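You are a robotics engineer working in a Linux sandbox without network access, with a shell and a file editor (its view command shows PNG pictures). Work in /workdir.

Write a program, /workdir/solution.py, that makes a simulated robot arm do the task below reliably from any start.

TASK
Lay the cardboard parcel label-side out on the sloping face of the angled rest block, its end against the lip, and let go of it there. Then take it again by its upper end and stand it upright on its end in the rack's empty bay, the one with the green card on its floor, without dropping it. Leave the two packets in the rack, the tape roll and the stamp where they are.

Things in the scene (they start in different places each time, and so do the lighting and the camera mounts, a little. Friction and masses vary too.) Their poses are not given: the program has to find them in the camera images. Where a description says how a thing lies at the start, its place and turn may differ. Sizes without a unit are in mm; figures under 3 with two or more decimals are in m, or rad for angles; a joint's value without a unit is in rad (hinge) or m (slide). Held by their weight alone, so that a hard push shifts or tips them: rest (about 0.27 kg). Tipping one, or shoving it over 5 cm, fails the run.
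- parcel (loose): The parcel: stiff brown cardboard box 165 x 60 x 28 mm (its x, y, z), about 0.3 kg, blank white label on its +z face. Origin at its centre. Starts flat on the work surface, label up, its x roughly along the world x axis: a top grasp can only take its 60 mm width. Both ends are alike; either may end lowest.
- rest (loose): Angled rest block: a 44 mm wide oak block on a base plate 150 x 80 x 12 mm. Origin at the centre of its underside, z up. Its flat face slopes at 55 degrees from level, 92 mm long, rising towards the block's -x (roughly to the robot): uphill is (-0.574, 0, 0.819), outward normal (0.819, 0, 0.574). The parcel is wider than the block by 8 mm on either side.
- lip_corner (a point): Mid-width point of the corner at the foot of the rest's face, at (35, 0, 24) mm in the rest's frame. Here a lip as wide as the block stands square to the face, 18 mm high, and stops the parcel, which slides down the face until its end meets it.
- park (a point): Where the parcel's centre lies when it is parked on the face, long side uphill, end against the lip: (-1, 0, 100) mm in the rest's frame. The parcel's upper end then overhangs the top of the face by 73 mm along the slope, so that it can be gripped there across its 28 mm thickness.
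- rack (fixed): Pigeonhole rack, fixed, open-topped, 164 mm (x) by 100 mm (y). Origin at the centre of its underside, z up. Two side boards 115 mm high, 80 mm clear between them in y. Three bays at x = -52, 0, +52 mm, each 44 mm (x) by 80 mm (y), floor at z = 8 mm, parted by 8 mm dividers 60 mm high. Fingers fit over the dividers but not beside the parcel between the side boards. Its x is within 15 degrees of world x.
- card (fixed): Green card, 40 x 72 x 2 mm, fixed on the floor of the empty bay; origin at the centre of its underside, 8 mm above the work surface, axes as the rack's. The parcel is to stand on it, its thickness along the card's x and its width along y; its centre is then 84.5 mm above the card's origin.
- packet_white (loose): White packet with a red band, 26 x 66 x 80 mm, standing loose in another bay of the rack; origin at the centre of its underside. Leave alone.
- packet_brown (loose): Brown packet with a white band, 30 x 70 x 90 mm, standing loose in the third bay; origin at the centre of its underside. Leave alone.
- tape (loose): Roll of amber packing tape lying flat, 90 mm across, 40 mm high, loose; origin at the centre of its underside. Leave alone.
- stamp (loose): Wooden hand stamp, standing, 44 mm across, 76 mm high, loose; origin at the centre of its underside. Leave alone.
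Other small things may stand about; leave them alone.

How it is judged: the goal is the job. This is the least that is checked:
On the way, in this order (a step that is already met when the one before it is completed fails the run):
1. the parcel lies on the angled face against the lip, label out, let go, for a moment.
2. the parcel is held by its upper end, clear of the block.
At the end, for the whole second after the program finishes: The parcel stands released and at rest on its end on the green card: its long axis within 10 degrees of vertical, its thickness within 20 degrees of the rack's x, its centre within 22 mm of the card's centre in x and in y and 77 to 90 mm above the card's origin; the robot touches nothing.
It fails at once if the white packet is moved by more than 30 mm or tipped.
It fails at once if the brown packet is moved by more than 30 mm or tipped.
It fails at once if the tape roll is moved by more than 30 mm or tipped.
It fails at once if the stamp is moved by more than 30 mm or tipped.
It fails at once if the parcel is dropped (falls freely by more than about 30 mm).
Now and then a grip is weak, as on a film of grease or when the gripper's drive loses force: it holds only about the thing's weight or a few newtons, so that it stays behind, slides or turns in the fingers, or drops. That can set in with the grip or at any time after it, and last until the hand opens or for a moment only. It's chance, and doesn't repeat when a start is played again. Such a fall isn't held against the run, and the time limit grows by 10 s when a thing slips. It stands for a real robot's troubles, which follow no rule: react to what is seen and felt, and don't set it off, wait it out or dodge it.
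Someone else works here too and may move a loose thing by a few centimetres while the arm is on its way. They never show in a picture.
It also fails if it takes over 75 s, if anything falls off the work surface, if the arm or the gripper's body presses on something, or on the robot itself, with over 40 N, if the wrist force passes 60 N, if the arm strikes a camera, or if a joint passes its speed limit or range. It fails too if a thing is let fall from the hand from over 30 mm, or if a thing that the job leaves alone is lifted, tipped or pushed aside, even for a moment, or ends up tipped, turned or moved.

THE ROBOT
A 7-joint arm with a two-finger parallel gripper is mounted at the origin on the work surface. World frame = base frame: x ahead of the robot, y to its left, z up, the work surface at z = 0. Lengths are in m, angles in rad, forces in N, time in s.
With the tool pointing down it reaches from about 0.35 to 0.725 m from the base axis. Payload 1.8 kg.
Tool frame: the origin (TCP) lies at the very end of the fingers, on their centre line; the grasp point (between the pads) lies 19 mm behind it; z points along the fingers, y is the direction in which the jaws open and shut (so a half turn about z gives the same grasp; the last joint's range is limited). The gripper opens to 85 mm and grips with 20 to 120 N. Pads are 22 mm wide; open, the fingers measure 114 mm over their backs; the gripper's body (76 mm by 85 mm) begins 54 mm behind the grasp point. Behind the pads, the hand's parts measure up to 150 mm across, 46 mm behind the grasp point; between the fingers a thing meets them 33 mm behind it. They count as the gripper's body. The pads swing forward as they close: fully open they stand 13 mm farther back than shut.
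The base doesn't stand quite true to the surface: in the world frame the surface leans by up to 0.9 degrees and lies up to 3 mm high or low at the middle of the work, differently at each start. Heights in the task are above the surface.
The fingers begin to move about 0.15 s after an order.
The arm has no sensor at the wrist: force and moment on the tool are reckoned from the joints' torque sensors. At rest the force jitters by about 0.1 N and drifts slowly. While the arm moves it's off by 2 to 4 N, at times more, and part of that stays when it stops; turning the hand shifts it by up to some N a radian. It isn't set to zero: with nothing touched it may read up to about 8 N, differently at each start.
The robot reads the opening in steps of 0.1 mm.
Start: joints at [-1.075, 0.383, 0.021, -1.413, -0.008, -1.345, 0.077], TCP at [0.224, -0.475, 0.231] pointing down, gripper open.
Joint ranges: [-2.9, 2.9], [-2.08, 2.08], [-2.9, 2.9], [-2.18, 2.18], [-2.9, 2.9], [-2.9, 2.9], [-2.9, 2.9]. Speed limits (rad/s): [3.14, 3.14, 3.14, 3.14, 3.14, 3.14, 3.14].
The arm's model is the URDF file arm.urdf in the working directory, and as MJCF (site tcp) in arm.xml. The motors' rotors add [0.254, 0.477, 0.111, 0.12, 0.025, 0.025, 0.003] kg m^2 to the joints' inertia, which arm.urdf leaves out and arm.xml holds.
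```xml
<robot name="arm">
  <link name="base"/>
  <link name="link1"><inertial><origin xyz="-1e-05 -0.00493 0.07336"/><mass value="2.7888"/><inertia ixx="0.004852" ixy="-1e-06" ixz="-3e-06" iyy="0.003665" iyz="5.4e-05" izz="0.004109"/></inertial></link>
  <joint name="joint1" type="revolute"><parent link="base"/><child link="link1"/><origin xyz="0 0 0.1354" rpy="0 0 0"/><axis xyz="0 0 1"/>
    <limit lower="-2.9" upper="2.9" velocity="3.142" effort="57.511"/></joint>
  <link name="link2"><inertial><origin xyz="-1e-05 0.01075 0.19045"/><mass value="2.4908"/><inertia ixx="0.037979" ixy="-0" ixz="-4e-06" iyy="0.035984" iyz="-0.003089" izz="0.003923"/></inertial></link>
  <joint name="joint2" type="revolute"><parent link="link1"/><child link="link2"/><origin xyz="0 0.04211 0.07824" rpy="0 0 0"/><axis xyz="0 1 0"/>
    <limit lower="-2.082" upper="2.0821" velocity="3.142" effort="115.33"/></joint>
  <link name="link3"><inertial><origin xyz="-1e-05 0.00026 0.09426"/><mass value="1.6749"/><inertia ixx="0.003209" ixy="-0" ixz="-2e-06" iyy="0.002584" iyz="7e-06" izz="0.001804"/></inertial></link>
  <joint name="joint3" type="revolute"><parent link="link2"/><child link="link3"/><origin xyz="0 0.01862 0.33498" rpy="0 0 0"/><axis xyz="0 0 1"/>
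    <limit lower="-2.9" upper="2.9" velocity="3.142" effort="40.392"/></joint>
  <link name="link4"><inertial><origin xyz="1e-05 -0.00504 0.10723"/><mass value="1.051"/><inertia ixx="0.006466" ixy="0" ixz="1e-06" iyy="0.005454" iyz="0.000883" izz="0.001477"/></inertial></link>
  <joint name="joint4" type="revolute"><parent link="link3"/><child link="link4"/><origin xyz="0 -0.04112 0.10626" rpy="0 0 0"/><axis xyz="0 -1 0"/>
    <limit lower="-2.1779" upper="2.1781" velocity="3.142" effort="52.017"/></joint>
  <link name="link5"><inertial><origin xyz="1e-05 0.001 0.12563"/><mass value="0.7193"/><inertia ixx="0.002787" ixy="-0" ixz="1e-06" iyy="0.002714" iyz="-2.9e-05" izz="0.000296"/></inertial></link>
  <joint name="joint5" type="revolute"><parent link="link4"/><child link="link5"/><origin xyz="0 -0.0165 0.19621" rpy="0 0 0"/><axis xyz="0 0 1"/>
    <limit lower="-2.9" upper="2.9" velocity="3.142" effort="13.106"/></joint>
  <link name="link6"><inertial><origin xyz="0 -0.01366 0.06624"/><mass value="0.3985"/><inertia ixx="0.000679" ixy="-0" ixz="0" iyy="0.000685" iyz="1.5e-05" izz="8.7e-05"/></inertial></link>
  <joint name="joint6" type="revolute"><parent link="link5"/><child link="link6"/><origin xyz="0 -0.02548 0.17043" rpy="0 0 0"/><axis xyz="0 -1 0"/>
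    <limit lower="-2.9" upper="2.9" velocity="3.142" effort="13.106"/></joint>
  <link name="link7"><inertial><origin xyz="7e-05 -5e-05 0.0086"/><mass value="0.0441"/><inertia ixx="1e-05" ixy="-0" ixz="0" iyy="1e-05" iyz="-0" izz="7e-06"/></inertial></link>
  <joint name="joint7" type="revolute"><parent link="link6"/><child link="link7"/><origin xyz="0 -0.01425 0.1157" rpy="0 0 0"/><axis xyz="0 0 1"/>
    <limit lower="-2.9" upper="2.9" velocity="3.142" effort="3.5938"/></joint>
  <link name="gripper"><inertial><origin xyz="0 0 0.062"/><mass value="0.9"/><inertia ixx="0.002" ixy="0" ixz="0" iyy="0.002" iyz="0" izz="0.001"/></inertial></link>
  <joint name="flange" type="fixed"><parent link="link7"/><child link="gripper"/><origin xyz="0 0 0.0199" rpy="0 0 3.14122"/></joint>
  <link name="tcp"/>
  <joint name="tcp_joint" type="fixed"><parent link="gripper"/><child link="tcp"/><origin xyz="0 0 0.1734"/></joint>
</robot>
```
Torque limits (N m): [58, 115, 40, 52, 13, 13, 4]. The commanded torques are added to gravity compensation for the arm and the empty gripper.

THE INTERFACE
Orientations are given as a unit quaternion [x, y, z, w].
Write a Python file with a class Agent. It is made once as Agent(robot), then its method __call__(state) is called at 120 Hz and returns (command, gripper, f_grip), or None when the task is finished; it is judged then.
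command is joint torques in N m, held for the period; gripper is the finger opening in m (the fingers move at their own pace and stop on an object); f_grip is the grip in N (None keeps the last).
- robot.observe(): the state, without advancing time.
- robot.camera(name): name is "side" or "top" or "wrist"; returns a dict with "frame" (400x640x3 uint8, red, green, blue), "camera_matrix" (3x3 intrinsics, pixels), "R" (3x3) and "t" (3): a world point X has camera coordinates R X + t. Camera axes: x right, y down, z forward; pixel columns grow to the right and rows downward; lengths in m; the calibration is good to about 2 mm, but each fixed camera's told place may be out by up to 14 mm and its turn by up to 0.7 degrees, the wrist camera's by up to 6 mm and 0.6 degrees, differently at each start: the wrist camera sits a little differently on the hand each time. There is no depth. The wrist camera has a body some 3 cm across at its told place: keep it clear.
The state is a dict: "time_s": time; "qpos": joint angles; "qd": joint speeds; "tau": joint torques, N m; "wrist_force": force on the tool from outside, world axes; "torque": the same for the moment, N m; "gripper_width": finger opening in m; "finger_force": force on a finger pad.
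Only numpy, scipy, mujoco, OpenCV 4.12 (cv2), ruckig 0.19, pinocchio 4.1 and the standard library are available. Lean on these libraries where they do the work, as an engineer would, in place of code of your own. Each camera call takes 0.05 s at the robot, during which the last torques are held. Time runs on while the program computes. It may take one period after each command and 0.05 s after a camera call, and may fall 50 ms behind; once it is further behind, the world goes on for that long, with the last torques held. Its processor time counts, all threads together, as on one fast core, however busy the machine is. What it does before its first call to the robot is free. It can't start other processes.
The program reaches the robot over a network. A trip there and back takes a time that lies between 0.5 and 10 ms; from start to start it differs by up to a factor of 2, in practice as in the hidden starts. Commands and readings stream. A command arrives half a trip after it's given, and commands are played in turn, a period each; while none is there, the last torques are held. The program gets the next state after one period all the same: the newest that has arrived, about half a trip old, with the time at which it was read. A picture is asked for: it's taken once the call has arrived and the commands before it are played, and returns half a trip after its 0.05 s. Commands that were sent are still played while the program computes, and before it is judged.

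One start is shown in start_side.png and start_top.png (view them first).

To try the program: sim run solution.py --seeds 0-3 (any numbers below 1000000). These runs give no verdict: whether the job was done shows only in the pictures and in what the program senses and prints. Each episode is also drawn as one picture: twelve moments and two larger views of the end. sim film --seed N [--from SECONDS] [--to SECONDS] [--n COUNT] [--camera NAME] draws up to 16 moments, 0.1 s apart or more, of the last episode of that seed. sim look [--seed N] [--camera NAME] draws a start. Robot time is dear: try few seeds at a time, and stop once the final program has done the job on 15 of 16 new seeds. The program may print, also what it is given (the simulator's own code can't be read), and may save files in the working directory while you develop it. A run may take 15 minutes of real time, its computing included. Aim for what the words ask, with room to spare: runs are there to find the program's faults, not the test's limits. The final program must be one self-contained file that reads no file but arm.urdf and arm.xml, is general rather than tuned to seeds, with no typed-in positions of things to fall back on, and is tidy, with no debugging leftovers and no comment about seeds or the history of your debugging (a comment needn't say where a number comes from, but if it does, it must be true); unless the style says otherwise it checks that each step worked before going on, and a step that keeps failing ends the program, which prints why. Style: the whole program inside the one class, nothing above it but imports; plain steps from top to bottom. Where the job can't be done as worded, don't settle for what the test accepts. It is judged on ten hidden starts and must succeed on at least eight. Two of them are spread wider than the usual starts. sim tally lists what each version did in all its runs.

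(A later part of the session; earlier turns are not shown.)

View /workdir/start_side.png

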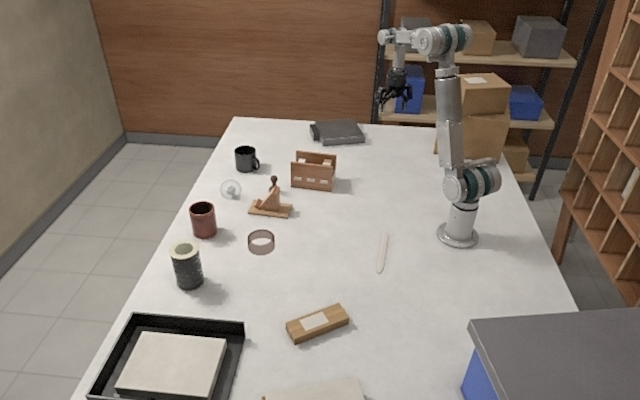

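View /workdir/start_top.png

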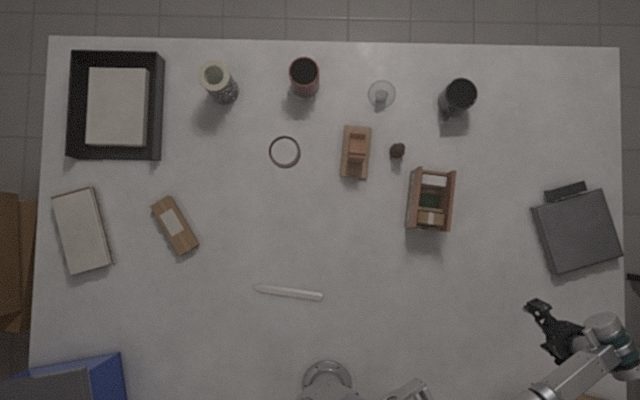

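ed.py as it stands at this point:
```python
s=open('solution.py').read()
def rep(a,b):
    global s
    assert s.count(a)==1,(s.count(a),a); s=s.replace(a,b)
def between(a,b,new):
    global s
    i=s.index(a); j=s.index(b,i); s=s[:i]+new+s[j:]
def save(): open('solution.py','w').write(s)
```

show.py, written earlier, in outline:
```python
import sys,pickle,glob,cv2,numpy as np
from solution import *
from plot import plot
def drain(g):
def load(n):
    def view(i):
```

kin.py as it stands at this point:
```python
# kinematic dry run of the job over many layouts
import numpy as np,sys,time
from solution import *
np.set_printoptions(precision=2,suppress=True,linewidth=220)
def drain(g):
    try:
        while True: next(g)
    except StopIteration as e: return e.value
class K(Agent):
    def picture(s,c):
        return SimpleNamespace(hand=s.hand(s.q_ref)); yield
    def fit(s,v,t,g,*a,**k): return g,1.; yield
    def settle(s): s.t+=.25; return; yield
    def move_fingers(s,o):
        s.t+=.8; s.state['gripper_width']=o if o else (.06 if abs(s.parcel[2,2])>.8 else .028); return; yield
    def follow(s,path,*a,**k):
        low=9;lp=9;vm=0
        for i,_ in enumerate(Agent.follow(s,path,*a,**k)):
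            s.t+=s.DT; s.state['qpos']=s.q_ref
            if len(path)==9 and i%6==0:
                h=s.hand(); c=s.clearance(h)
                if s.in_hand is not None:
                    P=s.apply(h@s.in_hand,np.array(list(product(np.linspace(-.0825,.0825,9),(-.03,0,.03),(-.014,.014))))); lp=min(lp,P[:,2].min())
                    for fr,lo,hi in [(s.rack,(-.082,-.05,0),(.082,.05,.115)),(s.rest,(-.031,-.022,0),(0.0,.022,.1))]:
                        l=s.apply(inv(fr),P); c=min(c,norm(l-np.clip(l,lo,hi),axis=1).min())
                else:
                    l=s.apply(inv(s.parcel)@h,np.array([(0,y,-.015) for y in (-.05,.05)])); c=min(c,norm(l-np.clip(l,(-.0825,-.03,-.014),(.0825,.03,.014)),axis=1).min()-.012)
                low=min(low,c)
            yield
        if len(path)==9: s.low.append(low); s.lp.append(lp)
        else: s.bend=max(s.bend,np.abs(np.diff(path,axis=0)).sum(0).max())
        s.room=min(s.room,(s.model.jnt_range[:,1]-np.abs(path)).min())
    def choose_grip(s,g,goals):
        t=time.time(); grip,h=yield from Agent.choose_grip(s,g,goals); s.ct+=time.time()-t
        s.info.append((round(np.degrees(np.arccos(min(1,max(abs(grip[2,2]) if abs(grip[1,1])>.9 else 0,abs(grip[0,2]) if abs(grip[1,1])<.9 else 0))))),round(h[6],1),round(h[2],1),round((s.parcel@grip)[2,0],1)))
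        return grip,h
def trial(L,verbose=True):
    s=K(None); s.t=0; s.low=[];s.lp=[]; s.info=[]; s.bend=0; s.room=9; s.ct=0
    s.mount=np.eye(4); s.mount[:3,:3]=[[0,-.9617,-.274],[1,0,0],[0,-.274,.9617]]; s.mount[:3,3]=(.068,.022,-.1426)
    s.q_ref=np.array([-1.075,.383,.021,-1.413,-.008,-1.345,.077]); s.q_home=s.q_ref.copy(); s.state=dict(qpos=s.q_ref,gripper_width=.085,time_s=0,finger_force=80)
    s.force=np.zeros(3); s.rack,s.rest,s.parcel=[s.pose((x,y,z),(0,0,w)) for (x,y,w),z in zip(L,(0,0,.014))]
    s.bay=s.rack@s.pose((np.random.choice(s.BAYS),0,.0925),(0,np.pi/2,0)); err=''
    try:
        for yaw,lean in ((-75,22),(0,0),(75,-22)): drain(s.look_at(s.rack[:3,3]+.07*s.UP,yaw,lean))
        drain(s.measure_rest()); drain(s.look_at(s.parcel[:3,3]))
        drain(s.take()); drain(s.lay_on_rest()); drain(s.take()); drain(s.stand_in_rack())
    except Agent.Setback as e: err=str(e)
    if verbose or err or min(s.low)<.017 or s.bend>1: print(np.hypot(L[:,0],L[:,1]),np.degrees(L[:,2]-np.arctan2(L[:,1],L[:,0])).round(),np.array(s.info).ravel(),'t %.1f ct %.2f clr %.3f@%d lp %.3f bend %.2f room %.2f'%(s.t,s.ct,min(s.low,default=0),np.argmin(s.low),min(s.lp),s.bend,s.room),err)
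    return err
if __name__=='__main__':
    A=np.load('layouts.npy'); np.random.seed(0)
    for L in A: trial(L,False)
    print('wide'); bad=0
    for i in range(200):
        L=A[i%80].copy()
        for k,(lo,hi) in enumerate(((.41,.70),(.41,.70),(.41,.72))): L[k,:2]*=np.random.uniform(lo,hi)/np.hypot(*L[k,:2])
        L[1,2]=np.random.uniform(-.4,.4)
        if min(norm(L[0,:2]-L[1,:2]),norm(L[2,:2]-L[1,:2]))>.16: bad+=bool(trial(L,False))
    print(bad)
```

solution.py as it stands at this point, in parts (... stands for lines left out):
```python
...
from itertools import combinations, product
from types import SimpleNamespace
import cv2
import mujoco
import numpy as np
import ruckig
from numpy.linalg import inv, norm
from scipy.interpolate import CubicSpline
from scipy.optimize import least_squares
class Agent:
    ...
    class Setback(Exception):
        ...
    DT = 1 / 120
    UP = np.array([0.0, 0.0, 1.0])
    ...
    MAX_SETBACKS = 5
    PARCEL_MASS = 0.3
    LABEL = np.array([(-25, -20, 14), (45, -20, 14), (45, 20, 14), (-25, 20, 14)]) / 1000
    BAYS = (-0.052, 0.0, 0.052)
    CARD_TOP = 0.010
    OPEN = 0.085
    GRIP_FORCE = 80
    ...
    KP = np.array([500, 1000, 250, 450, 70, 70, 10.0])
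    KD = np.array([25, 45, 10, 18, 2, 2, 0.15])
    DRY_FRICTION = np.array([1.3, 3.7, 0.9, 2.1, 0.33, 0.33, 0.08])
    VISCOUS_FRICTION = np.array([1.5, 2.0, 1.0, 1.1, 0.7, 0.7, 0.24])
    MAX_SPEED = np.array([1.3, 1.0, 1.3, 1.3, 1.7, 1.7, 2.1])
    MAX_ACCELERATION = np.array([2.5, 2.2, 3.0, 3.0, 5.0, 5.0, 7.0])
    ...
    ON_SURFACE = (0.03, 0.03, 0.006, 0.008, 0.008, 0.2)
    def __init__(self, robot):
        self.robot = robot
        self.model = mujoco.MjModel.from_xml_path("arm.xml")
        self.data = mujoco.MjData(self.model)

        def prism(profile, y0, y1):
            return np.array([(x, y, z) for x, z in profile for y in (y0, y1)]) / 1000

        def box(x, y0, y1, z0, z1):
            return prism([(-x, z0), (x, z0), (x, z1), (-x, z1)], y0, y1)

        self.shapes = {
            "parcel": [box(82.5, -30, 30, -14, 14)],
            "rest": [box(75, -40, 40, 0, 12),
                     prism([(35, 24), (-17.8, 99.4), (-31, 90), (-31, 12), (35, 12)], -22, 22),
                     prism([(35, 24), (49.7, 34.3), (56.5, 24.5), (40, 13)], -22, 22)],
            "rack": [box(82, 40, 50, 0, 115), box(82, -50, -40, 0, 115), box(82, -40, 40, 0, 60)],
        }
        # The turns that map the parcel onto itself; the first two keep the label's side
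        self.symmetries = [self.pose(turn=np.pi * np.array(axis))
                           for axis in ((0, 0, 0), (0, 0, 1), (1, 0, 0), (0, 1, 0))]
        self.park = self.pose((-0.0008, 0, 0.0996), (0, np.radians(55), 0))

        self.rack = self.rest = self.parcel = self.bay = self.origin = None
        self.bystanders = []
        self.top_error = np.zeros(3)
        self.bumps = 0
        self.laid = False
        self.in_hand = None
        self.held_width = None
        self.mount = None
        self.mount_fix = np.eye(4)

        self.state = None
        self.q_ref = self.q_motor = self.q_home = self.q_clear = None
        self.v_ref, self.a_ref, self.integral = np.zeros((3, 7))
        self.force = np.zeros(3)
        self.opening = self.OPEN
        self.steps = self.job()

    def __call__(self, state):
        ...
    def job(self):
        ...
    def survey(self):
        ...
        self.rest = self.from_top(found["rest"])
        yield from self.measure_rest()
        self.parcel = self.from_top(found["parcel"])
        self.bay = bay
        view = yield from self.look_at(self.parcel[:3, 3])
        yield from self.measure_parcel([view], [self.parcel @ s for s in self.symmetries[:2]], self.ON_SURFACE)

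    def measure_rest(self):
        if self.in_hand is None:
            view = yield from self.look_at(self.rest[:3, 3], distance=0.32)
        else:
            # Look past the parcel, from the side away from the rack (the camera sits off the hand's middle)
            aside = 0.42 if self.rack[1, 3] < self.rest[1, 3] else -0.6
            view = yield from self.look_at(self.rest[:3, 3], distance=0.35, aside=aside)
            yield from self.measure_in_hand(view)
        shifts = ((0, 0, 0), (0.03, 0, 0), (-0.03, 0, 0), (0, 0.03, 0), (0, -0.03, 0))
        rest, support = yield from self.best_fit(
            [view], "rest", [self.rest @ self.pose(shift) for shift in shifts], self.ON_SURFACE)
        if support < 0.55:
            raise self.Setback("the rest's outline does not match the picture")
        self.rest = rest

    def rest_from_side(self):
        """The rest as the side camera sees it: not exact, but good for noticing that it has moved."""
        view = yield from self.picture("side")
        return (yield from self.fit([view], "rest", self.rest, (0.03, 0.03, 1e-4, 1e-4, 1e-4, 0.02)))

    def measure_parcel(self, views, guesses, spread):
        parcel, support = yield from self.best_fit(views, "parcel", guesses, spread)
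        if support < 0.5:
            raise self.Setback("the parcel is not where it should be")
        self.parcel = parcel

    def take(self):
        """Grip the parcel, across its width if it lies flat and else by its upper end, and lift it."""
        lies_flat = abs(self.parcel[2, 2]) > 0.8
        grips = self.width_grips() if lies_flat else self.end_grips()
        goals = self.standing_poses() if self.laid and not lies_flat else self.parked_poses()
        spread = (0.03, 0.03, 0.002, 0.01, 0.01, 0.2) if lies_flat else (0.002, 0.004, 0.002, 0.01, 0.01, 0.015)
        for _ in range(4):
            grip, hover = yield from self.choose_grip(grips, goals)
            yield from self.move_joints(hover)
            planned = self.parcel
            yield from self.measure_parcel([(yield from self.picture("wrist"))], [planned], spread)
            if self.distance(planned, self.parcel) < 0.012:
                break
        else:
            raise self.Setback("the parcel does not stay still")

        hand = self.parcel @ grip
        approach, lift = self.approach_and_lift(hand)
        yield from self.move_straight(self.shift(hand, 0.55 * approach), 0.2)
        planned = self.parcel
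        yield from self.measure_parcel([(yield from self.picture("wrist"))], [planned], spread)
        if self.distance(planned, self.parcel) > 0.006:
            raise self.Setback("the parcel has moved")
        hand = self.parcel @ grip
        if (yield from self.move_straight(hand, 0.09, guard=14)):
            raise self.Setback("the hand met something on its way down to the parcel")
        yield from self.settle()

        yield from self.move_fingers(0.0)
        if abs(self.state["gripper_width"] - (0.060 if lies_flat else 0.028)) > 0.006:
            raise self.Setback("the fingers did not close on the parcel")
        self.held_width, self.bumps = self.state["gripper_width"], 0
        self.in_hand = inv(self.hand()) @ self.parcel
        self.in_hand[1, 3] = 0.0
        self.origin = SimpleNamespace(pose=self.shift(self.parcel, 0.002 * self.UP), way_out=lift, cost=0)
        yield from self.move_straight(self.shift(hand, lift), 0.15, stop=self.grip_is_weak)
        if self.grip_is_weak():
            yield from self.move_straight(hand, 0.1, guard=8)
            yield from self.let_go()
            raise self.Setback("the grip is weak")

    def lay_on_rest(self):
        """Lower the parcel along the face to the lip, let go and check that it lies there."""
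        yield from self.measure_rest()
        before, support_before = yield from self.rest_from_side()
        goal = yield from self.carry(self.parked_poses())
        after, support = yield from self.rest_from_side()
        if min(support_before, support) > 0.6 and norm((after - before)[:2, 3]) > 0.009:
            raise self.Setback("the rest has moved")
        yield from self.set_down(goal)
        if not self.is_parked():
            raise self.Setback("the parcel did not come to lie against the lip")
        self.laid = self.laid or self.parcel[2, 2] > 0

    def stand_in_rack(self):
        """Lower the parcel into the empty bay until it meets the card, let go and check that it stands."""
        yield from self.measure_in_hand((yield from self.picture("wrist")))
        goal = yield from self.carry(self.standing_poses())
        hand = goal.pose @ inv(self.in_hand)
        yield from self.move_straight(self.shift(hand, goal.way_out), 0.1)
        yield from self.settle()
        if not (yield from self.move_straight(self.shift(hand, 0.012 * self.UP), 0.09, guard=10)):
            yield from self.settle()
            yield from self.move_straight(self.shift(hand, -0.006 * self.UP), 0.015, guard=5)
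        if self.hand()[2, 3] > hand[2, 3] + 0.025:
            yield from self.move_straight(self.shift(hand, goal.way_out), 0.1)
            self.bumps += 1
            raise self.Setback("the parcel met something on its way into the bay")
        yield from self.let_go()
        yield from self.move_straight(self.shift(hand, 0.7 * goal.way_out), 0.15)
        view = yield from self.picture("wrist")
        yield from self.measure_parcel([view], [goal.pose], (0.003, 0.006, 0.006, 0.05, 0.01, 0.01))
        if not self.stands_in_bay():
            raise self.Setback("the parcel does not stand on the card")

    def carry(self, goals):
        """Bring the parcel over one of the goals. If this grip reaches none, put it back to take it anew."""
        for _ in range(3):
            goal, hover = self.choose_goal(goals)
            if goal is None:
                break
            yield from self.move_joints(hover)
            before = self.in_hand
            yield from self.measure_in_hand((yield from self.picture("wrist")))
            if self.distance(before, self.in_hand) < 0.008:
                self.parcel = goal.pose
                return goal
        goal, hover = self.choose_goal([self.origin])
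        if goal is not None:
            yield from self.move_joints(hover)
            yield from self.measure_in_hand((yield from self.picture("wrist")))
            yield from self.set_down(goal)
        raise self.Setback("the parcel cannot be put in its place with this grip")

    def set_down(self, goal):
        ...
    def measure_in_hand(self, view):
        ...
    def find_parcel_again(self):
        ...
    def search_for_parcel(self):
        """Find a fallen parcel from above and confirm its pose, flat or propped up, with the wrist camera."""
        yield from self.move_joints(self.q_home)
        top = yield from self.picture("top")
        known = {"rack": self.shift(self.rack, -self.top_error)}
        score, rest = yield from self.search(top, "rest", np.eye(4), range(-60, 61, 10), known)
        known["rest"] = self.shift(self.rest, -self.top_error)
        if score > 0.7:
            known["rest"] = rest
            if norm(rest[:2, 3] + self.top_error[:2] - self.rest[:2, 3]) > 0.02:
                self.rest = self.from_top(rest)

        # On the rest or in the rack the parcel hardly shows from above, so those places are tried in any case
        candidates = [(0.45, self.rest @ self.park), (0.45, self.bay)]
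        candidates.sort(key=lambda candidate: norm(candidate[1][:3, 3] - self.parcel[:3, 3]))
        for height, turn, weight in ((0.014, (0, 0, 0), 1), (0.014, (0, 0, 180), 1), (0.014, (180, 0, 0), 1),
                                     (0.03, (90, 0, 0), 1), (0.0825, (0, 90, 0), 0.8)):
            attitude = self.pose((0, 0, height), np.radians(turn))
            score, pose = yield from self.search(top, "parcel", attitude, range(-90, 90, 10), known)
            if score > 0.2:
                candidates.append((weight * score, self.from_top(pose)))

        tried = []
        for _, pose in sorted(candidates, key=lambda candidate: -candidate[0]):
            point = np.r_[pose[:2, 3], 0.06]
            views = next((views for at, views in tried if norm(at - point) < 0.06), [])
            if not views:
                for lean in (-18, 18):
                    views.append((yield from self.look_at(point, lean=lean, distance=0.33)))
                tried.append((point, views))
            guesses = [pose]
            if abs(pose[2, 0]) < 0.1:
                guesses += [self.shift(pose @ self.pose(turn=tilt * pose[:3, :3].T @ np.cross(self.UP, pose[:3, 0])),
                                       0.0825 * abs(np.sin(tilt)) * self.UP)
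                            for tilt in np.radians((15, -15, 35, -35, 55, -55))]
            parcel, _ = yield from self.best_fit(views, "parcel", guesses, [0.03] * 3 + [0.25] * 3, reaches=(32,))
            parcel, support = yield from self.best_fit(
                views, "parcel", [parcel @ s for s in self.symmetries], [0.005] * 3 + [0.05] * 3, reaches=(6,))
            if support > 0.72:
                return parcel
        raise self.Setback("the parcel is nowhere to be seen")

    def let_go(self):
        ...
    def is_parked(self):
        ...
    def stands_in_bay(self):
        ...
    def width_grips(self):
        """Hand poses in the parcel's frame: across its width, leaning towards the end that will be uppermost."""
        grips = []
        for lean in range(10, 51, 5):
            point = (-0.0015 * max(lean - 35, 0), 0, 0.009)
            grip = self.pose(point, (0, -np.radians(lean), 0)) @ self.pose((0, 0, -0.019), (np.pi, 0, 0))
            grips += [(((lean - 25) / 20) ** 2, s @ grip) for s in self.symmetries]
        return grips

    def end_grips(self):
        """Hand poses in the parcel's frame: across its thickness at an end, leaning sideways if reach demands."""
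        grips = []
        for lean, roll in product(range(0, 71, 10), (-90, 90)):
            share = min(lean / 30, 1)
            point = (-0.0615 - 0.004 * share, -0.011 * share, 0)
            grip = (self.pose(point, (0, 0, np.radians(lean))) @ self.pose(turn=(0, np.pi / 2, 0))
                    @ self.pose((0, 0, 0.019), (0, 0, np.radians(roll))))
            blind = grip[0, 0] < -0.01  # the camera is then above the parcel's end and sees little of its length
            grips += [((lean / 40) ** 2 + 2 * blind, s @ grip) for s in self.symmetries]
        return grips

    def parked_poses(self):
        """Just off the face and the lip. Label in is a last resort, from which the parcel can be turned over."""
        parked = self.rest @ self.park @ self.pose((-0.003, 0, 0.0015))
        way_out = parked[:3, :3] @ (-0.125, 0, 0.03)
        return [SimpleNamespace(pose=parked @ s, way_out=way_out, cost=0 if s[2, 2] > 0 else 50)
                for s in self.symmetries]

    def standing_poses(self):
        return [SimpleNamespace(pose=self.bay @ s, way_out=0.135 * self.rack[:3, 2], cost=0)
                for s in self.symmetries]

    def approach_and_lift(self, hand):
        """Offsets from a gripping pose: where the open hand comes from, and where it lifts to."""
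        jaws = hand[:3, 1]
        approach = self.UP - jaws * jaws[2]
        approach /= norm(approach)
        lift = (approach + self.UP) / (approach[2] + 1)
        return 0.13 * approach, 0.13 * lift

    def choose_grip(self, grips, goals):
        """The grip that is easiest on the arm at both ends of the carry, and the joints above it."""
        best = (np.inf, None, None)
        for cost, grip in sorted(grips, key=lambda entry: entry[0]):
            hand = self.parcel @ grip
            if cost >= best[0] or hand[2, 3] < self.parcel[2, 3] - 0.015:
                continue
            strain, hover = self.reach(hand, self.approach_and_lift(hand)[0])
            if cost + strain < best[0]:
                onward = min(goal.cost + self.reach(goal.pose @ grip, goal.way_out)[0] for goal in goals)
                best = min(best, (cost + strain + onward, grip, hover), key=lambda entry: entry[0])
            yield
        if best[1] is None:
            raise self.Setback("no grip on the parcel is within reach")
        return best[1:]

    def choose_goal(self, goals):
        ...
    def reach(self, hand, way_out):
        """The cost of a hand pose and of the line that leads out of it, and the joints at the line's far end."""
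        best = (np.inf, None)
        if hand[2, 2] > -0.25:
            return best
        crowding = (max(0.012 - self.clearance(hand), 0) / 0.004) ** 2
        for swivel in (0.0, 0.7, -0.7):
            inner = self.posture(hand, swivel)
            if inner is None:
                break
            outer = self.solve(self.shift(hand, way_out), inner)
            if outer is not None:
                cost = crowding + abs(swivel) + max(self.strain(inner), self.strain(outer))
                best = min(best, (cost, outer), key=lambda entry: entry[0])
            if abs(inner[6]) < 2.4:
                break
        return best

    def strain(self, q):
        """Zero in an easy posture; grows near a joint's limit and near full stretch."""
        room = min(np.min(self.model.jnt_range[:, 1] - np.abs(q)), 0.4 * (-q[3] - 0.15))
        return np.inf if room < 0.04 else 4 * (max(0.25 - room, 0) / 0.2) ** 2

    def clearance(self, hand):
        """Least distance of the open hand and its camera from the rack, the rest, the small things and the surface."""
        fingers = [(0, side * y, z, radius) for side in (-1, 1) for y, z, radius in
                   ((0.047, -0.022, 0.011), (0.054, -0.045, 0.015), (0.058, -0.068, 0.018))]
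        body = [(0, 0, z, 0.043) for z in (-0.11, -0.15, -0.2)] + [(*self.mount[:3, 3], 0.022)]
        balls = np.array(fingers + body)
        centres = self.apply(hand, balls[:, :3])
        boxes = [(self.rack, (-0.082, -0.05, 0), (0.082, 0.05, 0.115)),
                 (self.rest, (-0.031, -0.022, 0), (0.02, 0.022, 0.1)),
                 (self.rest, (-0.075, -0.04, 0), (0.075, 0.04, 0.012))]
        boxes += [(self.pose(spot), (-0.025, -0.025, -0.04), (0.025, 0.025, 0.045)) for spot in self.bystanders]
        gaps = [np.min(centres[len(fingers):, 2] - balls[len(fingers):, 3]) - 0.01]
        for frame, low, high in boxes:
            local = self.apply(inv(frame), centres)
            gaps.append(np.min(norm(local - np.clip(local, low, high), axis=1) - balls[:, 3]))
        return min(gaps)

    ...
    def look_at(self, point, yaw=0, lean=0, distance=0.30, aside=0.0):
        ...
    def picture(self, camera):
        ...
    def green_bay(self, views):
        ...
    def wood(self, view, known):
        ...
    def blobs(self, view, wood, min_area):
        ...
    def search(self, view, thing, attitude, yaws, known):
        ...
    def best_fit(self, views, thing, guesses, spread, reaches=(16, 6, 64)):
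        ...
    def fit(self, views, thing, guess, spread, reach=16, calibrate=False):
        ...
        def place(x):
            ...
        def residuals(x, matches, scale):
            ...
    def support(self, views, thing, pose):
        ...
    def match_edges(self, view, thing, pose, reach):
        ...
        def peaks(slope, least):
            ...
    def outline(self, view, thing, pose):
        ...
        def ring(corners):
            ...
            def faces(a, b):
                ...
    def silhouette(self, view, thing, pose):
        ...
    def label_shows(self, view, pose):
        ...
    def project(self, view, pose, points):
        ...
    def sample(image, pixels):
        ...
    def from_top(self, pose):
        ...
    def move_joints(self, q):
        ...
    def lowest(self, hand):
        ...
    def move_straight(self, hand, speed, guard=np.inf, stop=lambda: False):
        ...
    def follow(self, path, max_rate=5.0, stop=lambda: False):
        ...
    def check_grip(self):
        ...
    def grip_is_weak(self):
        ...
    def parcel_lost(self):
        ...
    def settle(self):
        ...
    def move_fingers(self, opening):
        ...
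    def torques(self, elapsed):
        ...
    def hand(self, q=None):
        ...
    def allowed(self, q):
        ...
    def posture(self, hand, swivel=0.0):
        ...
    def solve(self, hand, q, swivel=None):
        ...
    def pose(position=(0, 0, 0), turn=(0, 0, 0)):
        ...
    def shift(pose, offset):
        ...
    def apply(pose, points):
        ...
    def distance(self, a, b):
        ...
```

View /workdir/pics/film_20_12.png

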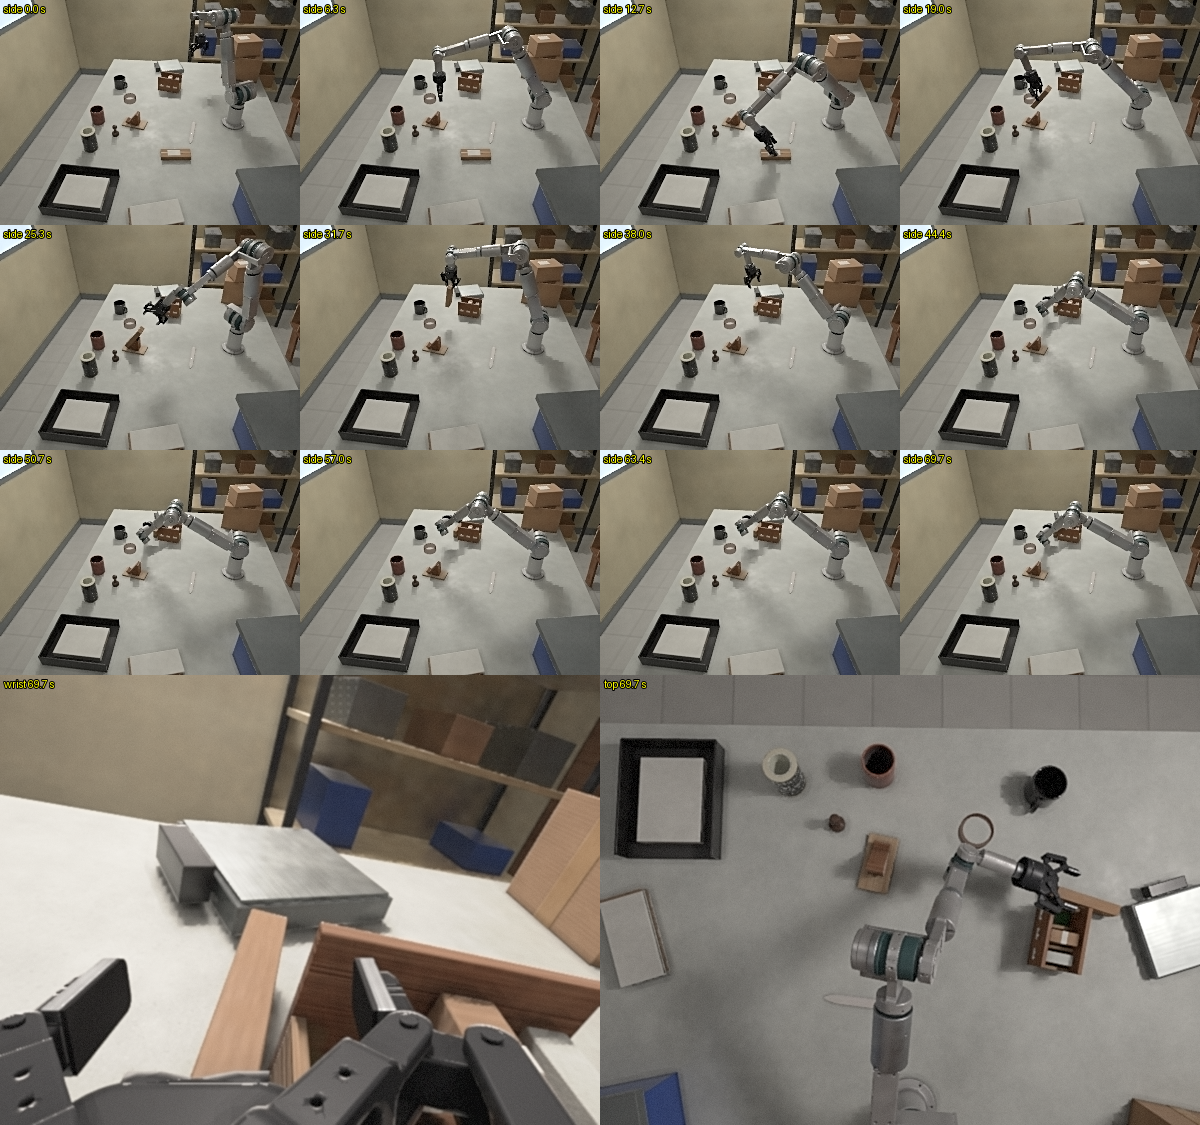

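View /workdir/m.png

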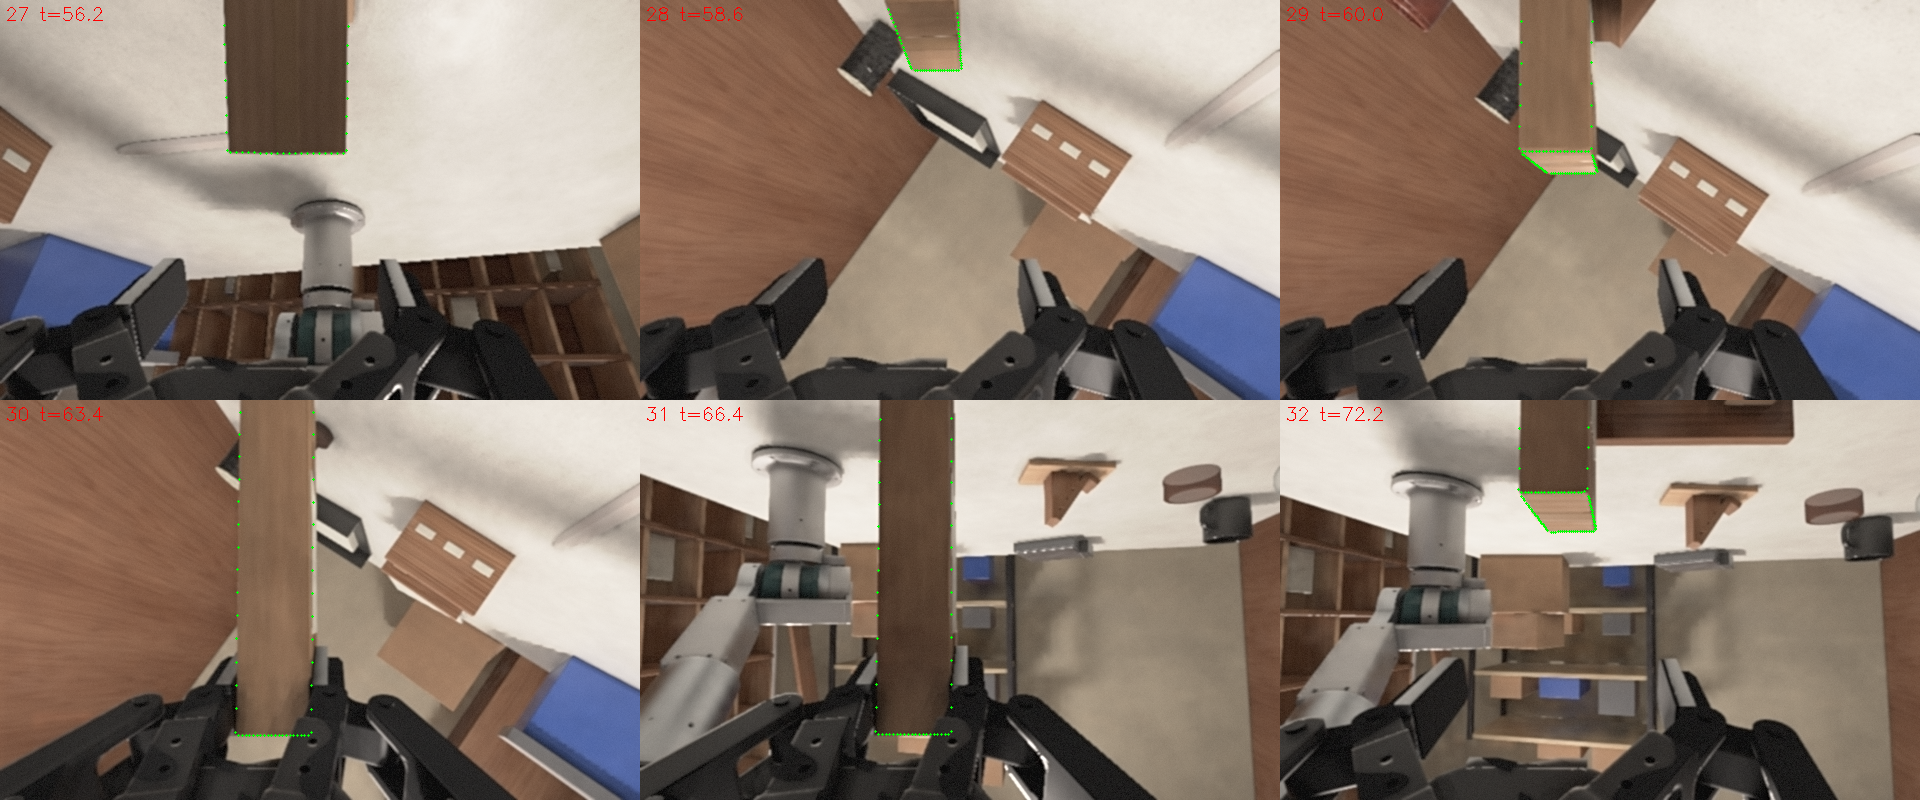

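```bash
cd /workdir; python3 - <<'E'
from ed import *
# rest check by side camera
between("    def measure_rest(self):","    def measure_parcel(self",'''    def measure_rest(self):
        if self.in_hand is None:
            view = yield from self.look_at(self.rest[:3, 3], distance=0.32)
        else:
            # Look past the parcel, from the side away from the rack (the camera sits off the hand's middle)
            aside = 0.42 if self.rack[1, 3] < self.rest[1, 3] else -0.6
            view = yield from self.look_at(self.rest[:3, 3], distance=0.35, aside=aside)
            yield from self.measure_in_hand(view)
        shifts = ((0, 0, 0), (0.03, 0, 0), (-0.03, 0, 0), (0, 0.03, 0), (0, -0.03, 0))
        rest, support = yield from self.best_fit(
            [view], "rest", [self.rest @ self.pose(shift) for shift in shifts], self.ON_SURFACE)
        if support < 0.55:
            raise self.Setback("the rest's outline does not match the picture")
        self.rest = rest
        self.rest_seen = yield from self.rest_from_side()

    def rest_from_side(self):
        """The rest as the side camera sees it, or None: not exact, but good for noticing that it has moved."""
        view = yield from self.picture("side")
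        rest, support = yield from self.fit([view], "rest", self.rest, (0.03, 0.03, 1e-4, 1e-4, 1e-4, 0.1))
        return rest if support > 0.7 else None

''')
between("    def lay_on_rest(self):","        yield from self.set_down(goal)\n        if not self.is_parked",'''    def lay_on_rest(self):
        """Lower the parcel along the face to the lip, let go and check that it lies there."""
        if self.rest_seen is None:
            yield from self.measure_rest()
        goal = yield from self.carry(self.parked_poses())
        if self.rest_seen is not None:
            now = yield from self.rest_from_side()
            if now is None or self.distance(now, self.rest_seen) > 0.006:
                self.rest_seen = None
                raise self.Setback("the rest seems to have moved")
''')
rep("self.rack = self.rest = self.parcel = self.bay = self.origin = None","self.rack = self.rest = self.rest_seen = self.parcel = self.bay = None")
rep("        self.bumps = 0\n","        self.bumps = 0\n        self.blocked = []\n        self.fallbacks = []\n")
rep("                self.rest = self.from_top(rest)\n","                self.rest, self.rest_seen = self.from_top(rest), None\n")
rep('''        yield from self.measure_in_hand((yield from self.picture("wrist")))
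        goal = yield from self.carry(self.standing_poses())''','''        goal = yield from self.carry(self.standing_poses())''')
# take
rep("        spread = (0.03, 0.03, 0.002","        spare = self.spare_poses()\n        spread = (0.03, 0.03, 0.002")
rep("self.choose_grip(grips, goals)\n","self.choose_grip(grips, goals + spare)\n")
between("        yield from self.move_straight(self.shift(hand, 0.55","        yield from self.settle()\n\n        yield from self.move_fingers(0.0)",'''        yield from self.lower_hand(hand, 0.55 * approach, 0.17)
        planned = self.parcel
        yield from self.measure_parcel([(yield from self.picture("wrist"))], [planned], spread)
        if self.distance(planned, self.parcel) > 0.006:
            raise self.Setback("the parcel has moved")
        hand = self.parcel @ grip
        yield from self.lower_hand(hand, 0, 0.11)
''')
rep('''        self.origin = SimpleNamespace(pose=self.shift(self.parcel, 0.002 * self.UP), way_out=lift, cost=0)
''','''        self.fallbacks = spare + [SimpleNamespace(pose=self.shift(self.parcel, 0.002 * self.UP), way_out=lift, cost=200)]
''')
rep('''    def lay_on_rest(self):''','''    def lower_hand(self, hand, offset, speed):
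        if (yield from self.move_straight(self.shift(hand, offset), speed, guard=14)):
            self.blocked.append(hand)
            raise self.Setback("the hand met something on its way down to the parcel")

    def lay_on_rest(self):''')
rep("self.choose_goal([self.origin])","self.choose_goal(self.fallbacks)")
rep("If this grip reaches none, put it back to take it anew.","If this grip reaches none, set it down to take it anew.")
rep('''        return grips

    def parked_poses''','''        # A parcel that has fallen on its side can also be taken by its middle, to move it to a better place
        for roll in (-90, 90):
            grip = self.pose((0, 0.008, 0), (-np.pi / 2, 0, 0)) @ self.pose(turn=(0, 0, np.radians(90 + roll)))
            grips += [(6, s @ grip) for s in self.symmetries]
        return grips

    def parked_poses''')
rep("cost=0 if s[2, 2] > 0 else 50)","cost=0 if s[2, 2] > 0 or self.laid else 50)")
rep('''    def approach_and_lift(self''','''    def spare_poses(self):
        """The lying parcel moved to the nearest free spot at middle reach, turned askew so that most grips work."""
        spots = [self.apply(self.rest, np.append(self.apply(inv(self.rest), np.array([x, y, 0]))[:2], 0))
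                 for x, y in product((0.42, 0.48, 0.54), np.linspace(-0.4, 0.4, 17)) if 0.5 < np.hypot(x, y) < 0.62]
        spots = [spot for spot in spots if self.gap(np.array([(*spot, 0.12)])) > 0]
        if not spots or abs(self.parcel[2, 0]) > 0.6:
            return []
        spot = min(spots, key=lambda spot: norm(spot - self.parcel[:3, 3]))
        height, roll = (0.014, 0) if abs(self.parcel[2, 2]) > 0.8 else (0.03, np.pi / 2)
        bearing = np.arctan2(spot[1], spot[0])
        return [SimpleNamespace(pose=self.pose(spot + (height + 0.002) * self.UP, (0, 0, bearing + askew))
                                @ self.pose(turn=(roll, 0, 0)) @ s, way_out=0.13 * self.UP, cost=100)
                for askew, s in product((-1.1, 1.1), self.symmetries)]

    def approach_and_lift(self''')
between("            if cost >= best[0] or hand[2, 3]","        if best[1] is None:",'''            if cost >= best[0] or any(norm(hand[:3, 2:] - other[:3, 2:]) < 0.3 for other in self.blocked):
                continue
            strain, hover = self.reach(hand, self.approach_and_lift(hand)[0])
            for goal in goals:
                if cost + strain + goal.cost < best[0]:
                    total = cost + strain + goal.cost + self.reach(goal.pose @ grip, goal.way_out)[0]
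                    best = min(best, (total, grip, hover), key=lambda entry: entry[0])
            if hover is not None:
                yield
''')
rep('''        if hand[2, 2] > -0.25:
            return best
        crowding = (max(0.012 - self.clearance(hand), 0) / 0.004) ** 2
''','''        if hand[2, 2] > -0.25:
            return best
        clearance = min(self.clearance(self.shift(hand, share * way_out)) for share in (0, 0.25, 0.5))
        if clearance < -0.004:
            return best
        crowding = (max(0.012 - clearance, 0) / 0.004) ** 2
''')
rep('''        room = min(np.min(self.model.jnt_range[:, 1] - np.abs(q)), 0.4 * (-q[3] - 0.15))
        return np.inf if room < 0.04 else 4 * (max(0.25 - room, 0) / 0.2) ** 2''','''        room = min(np.min(self.model.jnt_range[:, 1] - np.abs(q)), 0.3 * (-q[3] - 0.12))
        return np.inf if room < 0.04 else 4 * (max(0.19 - room, 0) / 0.14) ** 2''')
between("        balls = np.array(fingers + body)","        boxes = [(self.rack",'''        balls = np.array(fingers + body)
        balls[:, :3] = self.apply(hand, balls[:, :3])
        return min(self.gap(balls), np.min(balls[len(fingers):] @ (0, 0, 1, -1)) - 0.01)

    def gap(self, balls):
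        """Least distance of the balls (x, y, z, radius) from the rack, the rest and the small things."""
''')
rep("        gaps = [np.min(centres[len(fingers):, 2] - balls[len(fingers):, 3]) - 0.01]\n","        gaps = []\n")
rep("self.apply(inv(frame), centres)","self.apply(inv(frame), balls[:, :3])")
rep("Least distance of the open hand and its camera from the rack, the rest, the small things and the surface.","Least distance of the open hand and its camera from the things around, and of its body from the surface.")
rep("        self.held_width, self.bumps = self.state[\"gripper_width\"], 0\n","        self.held_width, self.bumps, self.blocked = self.state[\"gripper_width\"], 0, []\n")
rep("hand, 0.012 * self.UP), 0.09, guard=10","hand, 0.010 * self.UP), 0.1, guard=10")
save()
E
python3 - <<'E'
import re
s=open('/workdir/kin.py').read()
s=s.replace("drain(s.take()); drain(s.lay_on_rest());","drain(s.take())\n        try: drain(s.lay_on_rest())\n        except Agent.Setback as e:\n            print('  via spare',e,s.t); drain(s.take()); drain(s.lay_on_rest())\n        pass;")
open('/workdir/kin.py','w').write(s)
E
python3 kin.py; python3 - <<'E'
from kin import *
A=np.load('layouts.npy')
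for L in A[:24]: trial(L)
E
cat > t9.py <<'E'
from show import *
np.set_printoptions(precision=1,suppress=True,linewidth=200)
for n in map(int,sys.argv[1:]):
    D,a,view=load(n); a.rest=[f[3] for f in D['fits'] if f[1]=='rest' and D['shots'][f[0][0]][1]=='wrist'][0]; print(n,end=' '); T0=None
    for i,(t,nm,c) in enumerate(D['shots']):
        if nm=='side' and t<27 and (n>100 or t<20):
            v=view(i); T,s=drain(a.fit([v],'rest',a.rest,(0.03,0.03,1e-4,1e-4,1e-4,.1))); T0=T if T0 is None else T0; print('%.0f: %.2f %.1f'%(t,s,a.distance(T,T0)*1e3),end=' | ')
    print()
E
python3 t9.py 1 10 11 12 13 25723 25725 25727 25732 31403 31405
```

```text
wide
  via spare the parcel cannot be put in its place with this grip 16.066666666666517
0
[0.58 0.52 0.64] [ 40. -20. -53.] [25.   1.4 -0.1  0.4 30.  -0.  -0.  -0.4] t 28.9 ct 0.04 clr 0.030@8 lp 0.130 bend 0.29 room 0.21 
[0.62 0.54 0.58] [ 26.  23. -31.] [25.   1.  -0.1  0.4 10.   0.4 -0.  -0.1] t 28.4 ct 0.04 clr 0.030@8 lp 0.130 bend 0.34 room 0.23 
[0.51 0.61 0.55] [ 11. -13. -57.] [30.   1.7 -0.1  0.5 10.  -0.5 -0.1 -0.1] t 29.1 ct 0.08 clr 0.030@8 lp 0.130 bend 0.33 room 0.19 
[0.65 0.55 0.53] [ 28.   2. -25.] [20.   0.8 -0.1  0.3 20.   0.7 -0.  -0.3] t 29.1 ct 0.07 clr 0.030@8 lp 0.130 bend 0.37 room 0.16 
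[0.66 0.57 0.64] [ 26.  -9. -29.] [25.   0.9 -0.1  0.4 30.  -0.2 -0.1 -0.4] t 28.9 ct 0.06 clr 0.030@8 lp 0.130 bend 0.30 room 0.17 
[0.56 0.5  0.59] [-47.  -8.  -1.] [25.   0.1 -0.   0.4 50.  -0.  -0.1 -0.6] t 30.5 ct 0.08 clr 0.030@8 lp 0.130 bend 0.38 room 0.14 
[0.53 0.45 0.69] [-37. -15.  79.] [25.  -1.6  0.1  0.4 50.   0.1 -0.  -0.6] t 30.1 ct 0.06 clr 0.030@8 lp 0.130 bend 0.27 room 0.15 
[0.62 0.45 0.58] [ 37. -14. -53.] [25.   1.5 -0.1  0.4 50.   0.1 -0.  -0.6] t 29.1 ct 0.05 clr 0.030@8 lp 0.130 bend 0.31 room 0.15 
[0.56 0.65 0.49] [-54.  15.  37.] [40.   2.4 -0.7  0.6  0.   1.   0.   0. ] t 31.4 ct 0.19 clr 0.030@8 lp 0.130 bend 0.31 room 0.31 
[0.61 0.64 0.49] [-14.  20.  15.] [35.   2.7 -0.7  0.6  0.   0.8  0.   0. ] t 31.1 ct 0.18 clr 0.030@8 lp 0.130 bend 0.31 room 0.21 
[0.55 0.62 0.44] [ 53. -21. -48.] [30.  -2.5  0.   0.5  0.  -0.4 -0.1 -0. ] t 30.4 ct 0.07 clr 0.030@8 lp 0.130 bend 0.36 room 0.19 
[0.52 0.46 0.64] [-50.  -1.  52.] [25.  -1.2  0.1  0.4 60.   0.1 -0.  -0.7] t 30.8 ct 0.15 clr 0.030@8 lp 0.130 bend 0.30 room 0.15 
[0.57 0.63 0.49] [ 31. -18. -38.] [35.  -2.6  0.   0.6  0.   2.6 -0.1  0. ] t 30.6 ct 0.09 clr 0.030@8 lp 0.130 bend 0.36 room 0.21 
[0.63 0.62 0.57] [  9. -12. -37.] [35.   1.3 -0.5  0.6 10.   1.8 -0.1 -0.1] t 30.1 ct 0.18 clr 0.030@8 lp 0.130 bend 0.37 room 0.19 
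[0.66 0.5  0.47] [-30.  20. -14.] [25.  -2.6  0.7  0.4 20.   0.3 -0.  -0.3] t 30.8 ct 0.13 clr 0.030@8 lp 0.130 bend 0.30 room 0.19 
[0.51 0.66 0.53] [-40.  -8.  38.] [40.   2.7 -0.   0.6  0.   2.1 -0.1  0. ] t 30.9 ct 0.21 clr 0.030@8 lp 0.130 bend 0.34 room 0.14 
[0.61 0.66 0.69] [53. -7. -4.] [40.   0.2 -0.2  0.6  0.   2.1 -0.1 -0. ] t 29.6 ct 0.14 clr 0.030@8 lp 0.130 bend 0.33 room 0.28 
[0.56 0.56 0.61] [-30.  -7.  50.] [25.  -1.2  0.   0.4 30.   0.7 -0.  -0.4] t 30.0 ct 0.05 clr 0.030@8 lp 0.130 bend 0.40 room 0.15 
[0.64 0.46 0.54] [-35. -24.  38.] [25.  -1.1  0.   0.4 40.   0.1 -0.  -0.5] t 30.0 ct 0.10 clr 0.030@8 lp 0.130 bend 0.30 room 0.21 
[0.62 0.62 0.57] [-32. -16.  47.] [30.   2.5 -0.   0.5  0.   2.5 -0.2  0. ] t 30.9 ct 0.16 clr 0.030@8 lp 0.130 bend 0.37 room 0.19 
[0.56 0.47 0.65] [-7. -2. 32.] [25.  -0.8  0.   0.4 60.   0.1 -0.  -0.7] t 29.2 ct 0.11 clr 0.030@8 lp 0.130 bend 0.30 room 0.16 
[0.57 0.5  0.58] [-45. -28.  30.] [25.  -0.8  0.   0.4 30.   0.  -0.  -0.4] t 29.9 ct 0.07 clr 0.030@8 lp 0.130 bend 0.30 room 0.26 
[0.59 0.64 0.57] [-29.   2.  -9.] [35.   0.3 -0.4  0.6  0.   1.6 -0.  -0. ] t 30.9 ct 0.17 clr 0.030@8 lp 0.130 bend 0.35 room 0.14 
[0.6  0.61 0.47] [ 16. -15. -48.] [30.  -2.5  0.   0.5  0.  -0.6 -0.2 -0. ] t 30.0 ct 0.11 clr 0.030@8 lp 0.130 bend 0.37 room 0.17 
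1 8: 0.60 0.0 | 10: 1.00 3.2 | 15: 0.76 3.9 | 17: 1.00 3.5 | 
10 8: 0.73 0.0 | 9: 0.71 2.5 | 10: 0.59 2.2 | 15: 0.95 3.3 | 17: 1.00 1.4 | 
11 8: 1.00 0.0 | 10: 0.52 2.5 | 11: 0.80 0.5 | 17: 0.72 1.4 | 18: 1.00 0.3 | 
12 8: 1.00 0.0 | 10: 1.00 0.6 | 11: 1.00 0.4 | 15: 0.69 1.0 | 17: 1.00 0.3 | 
13 8: 0.47 0.0 | 10: 0.62 3.5 | 11: 0.79 2.2 | 15: 0.79 3.6 | 17: 1.00 3.7 | 
25723 17: 0.69 0.0 | 19: 0.98 1.2 | 
25725 23: 0.57 0.0 | 26: 0.84 7.6 | 
25727 16: 0.72 0.0 | 18: 0.98 1.0 | 
25732 20: 0.73 0.0 | 21: 0.93 1.6 | 
31403 18: 1.00 0.0 | 19: 0.98 0.6 | 
31405 18: 0.69 0.0 | 19: 0.99 0.4 |
```

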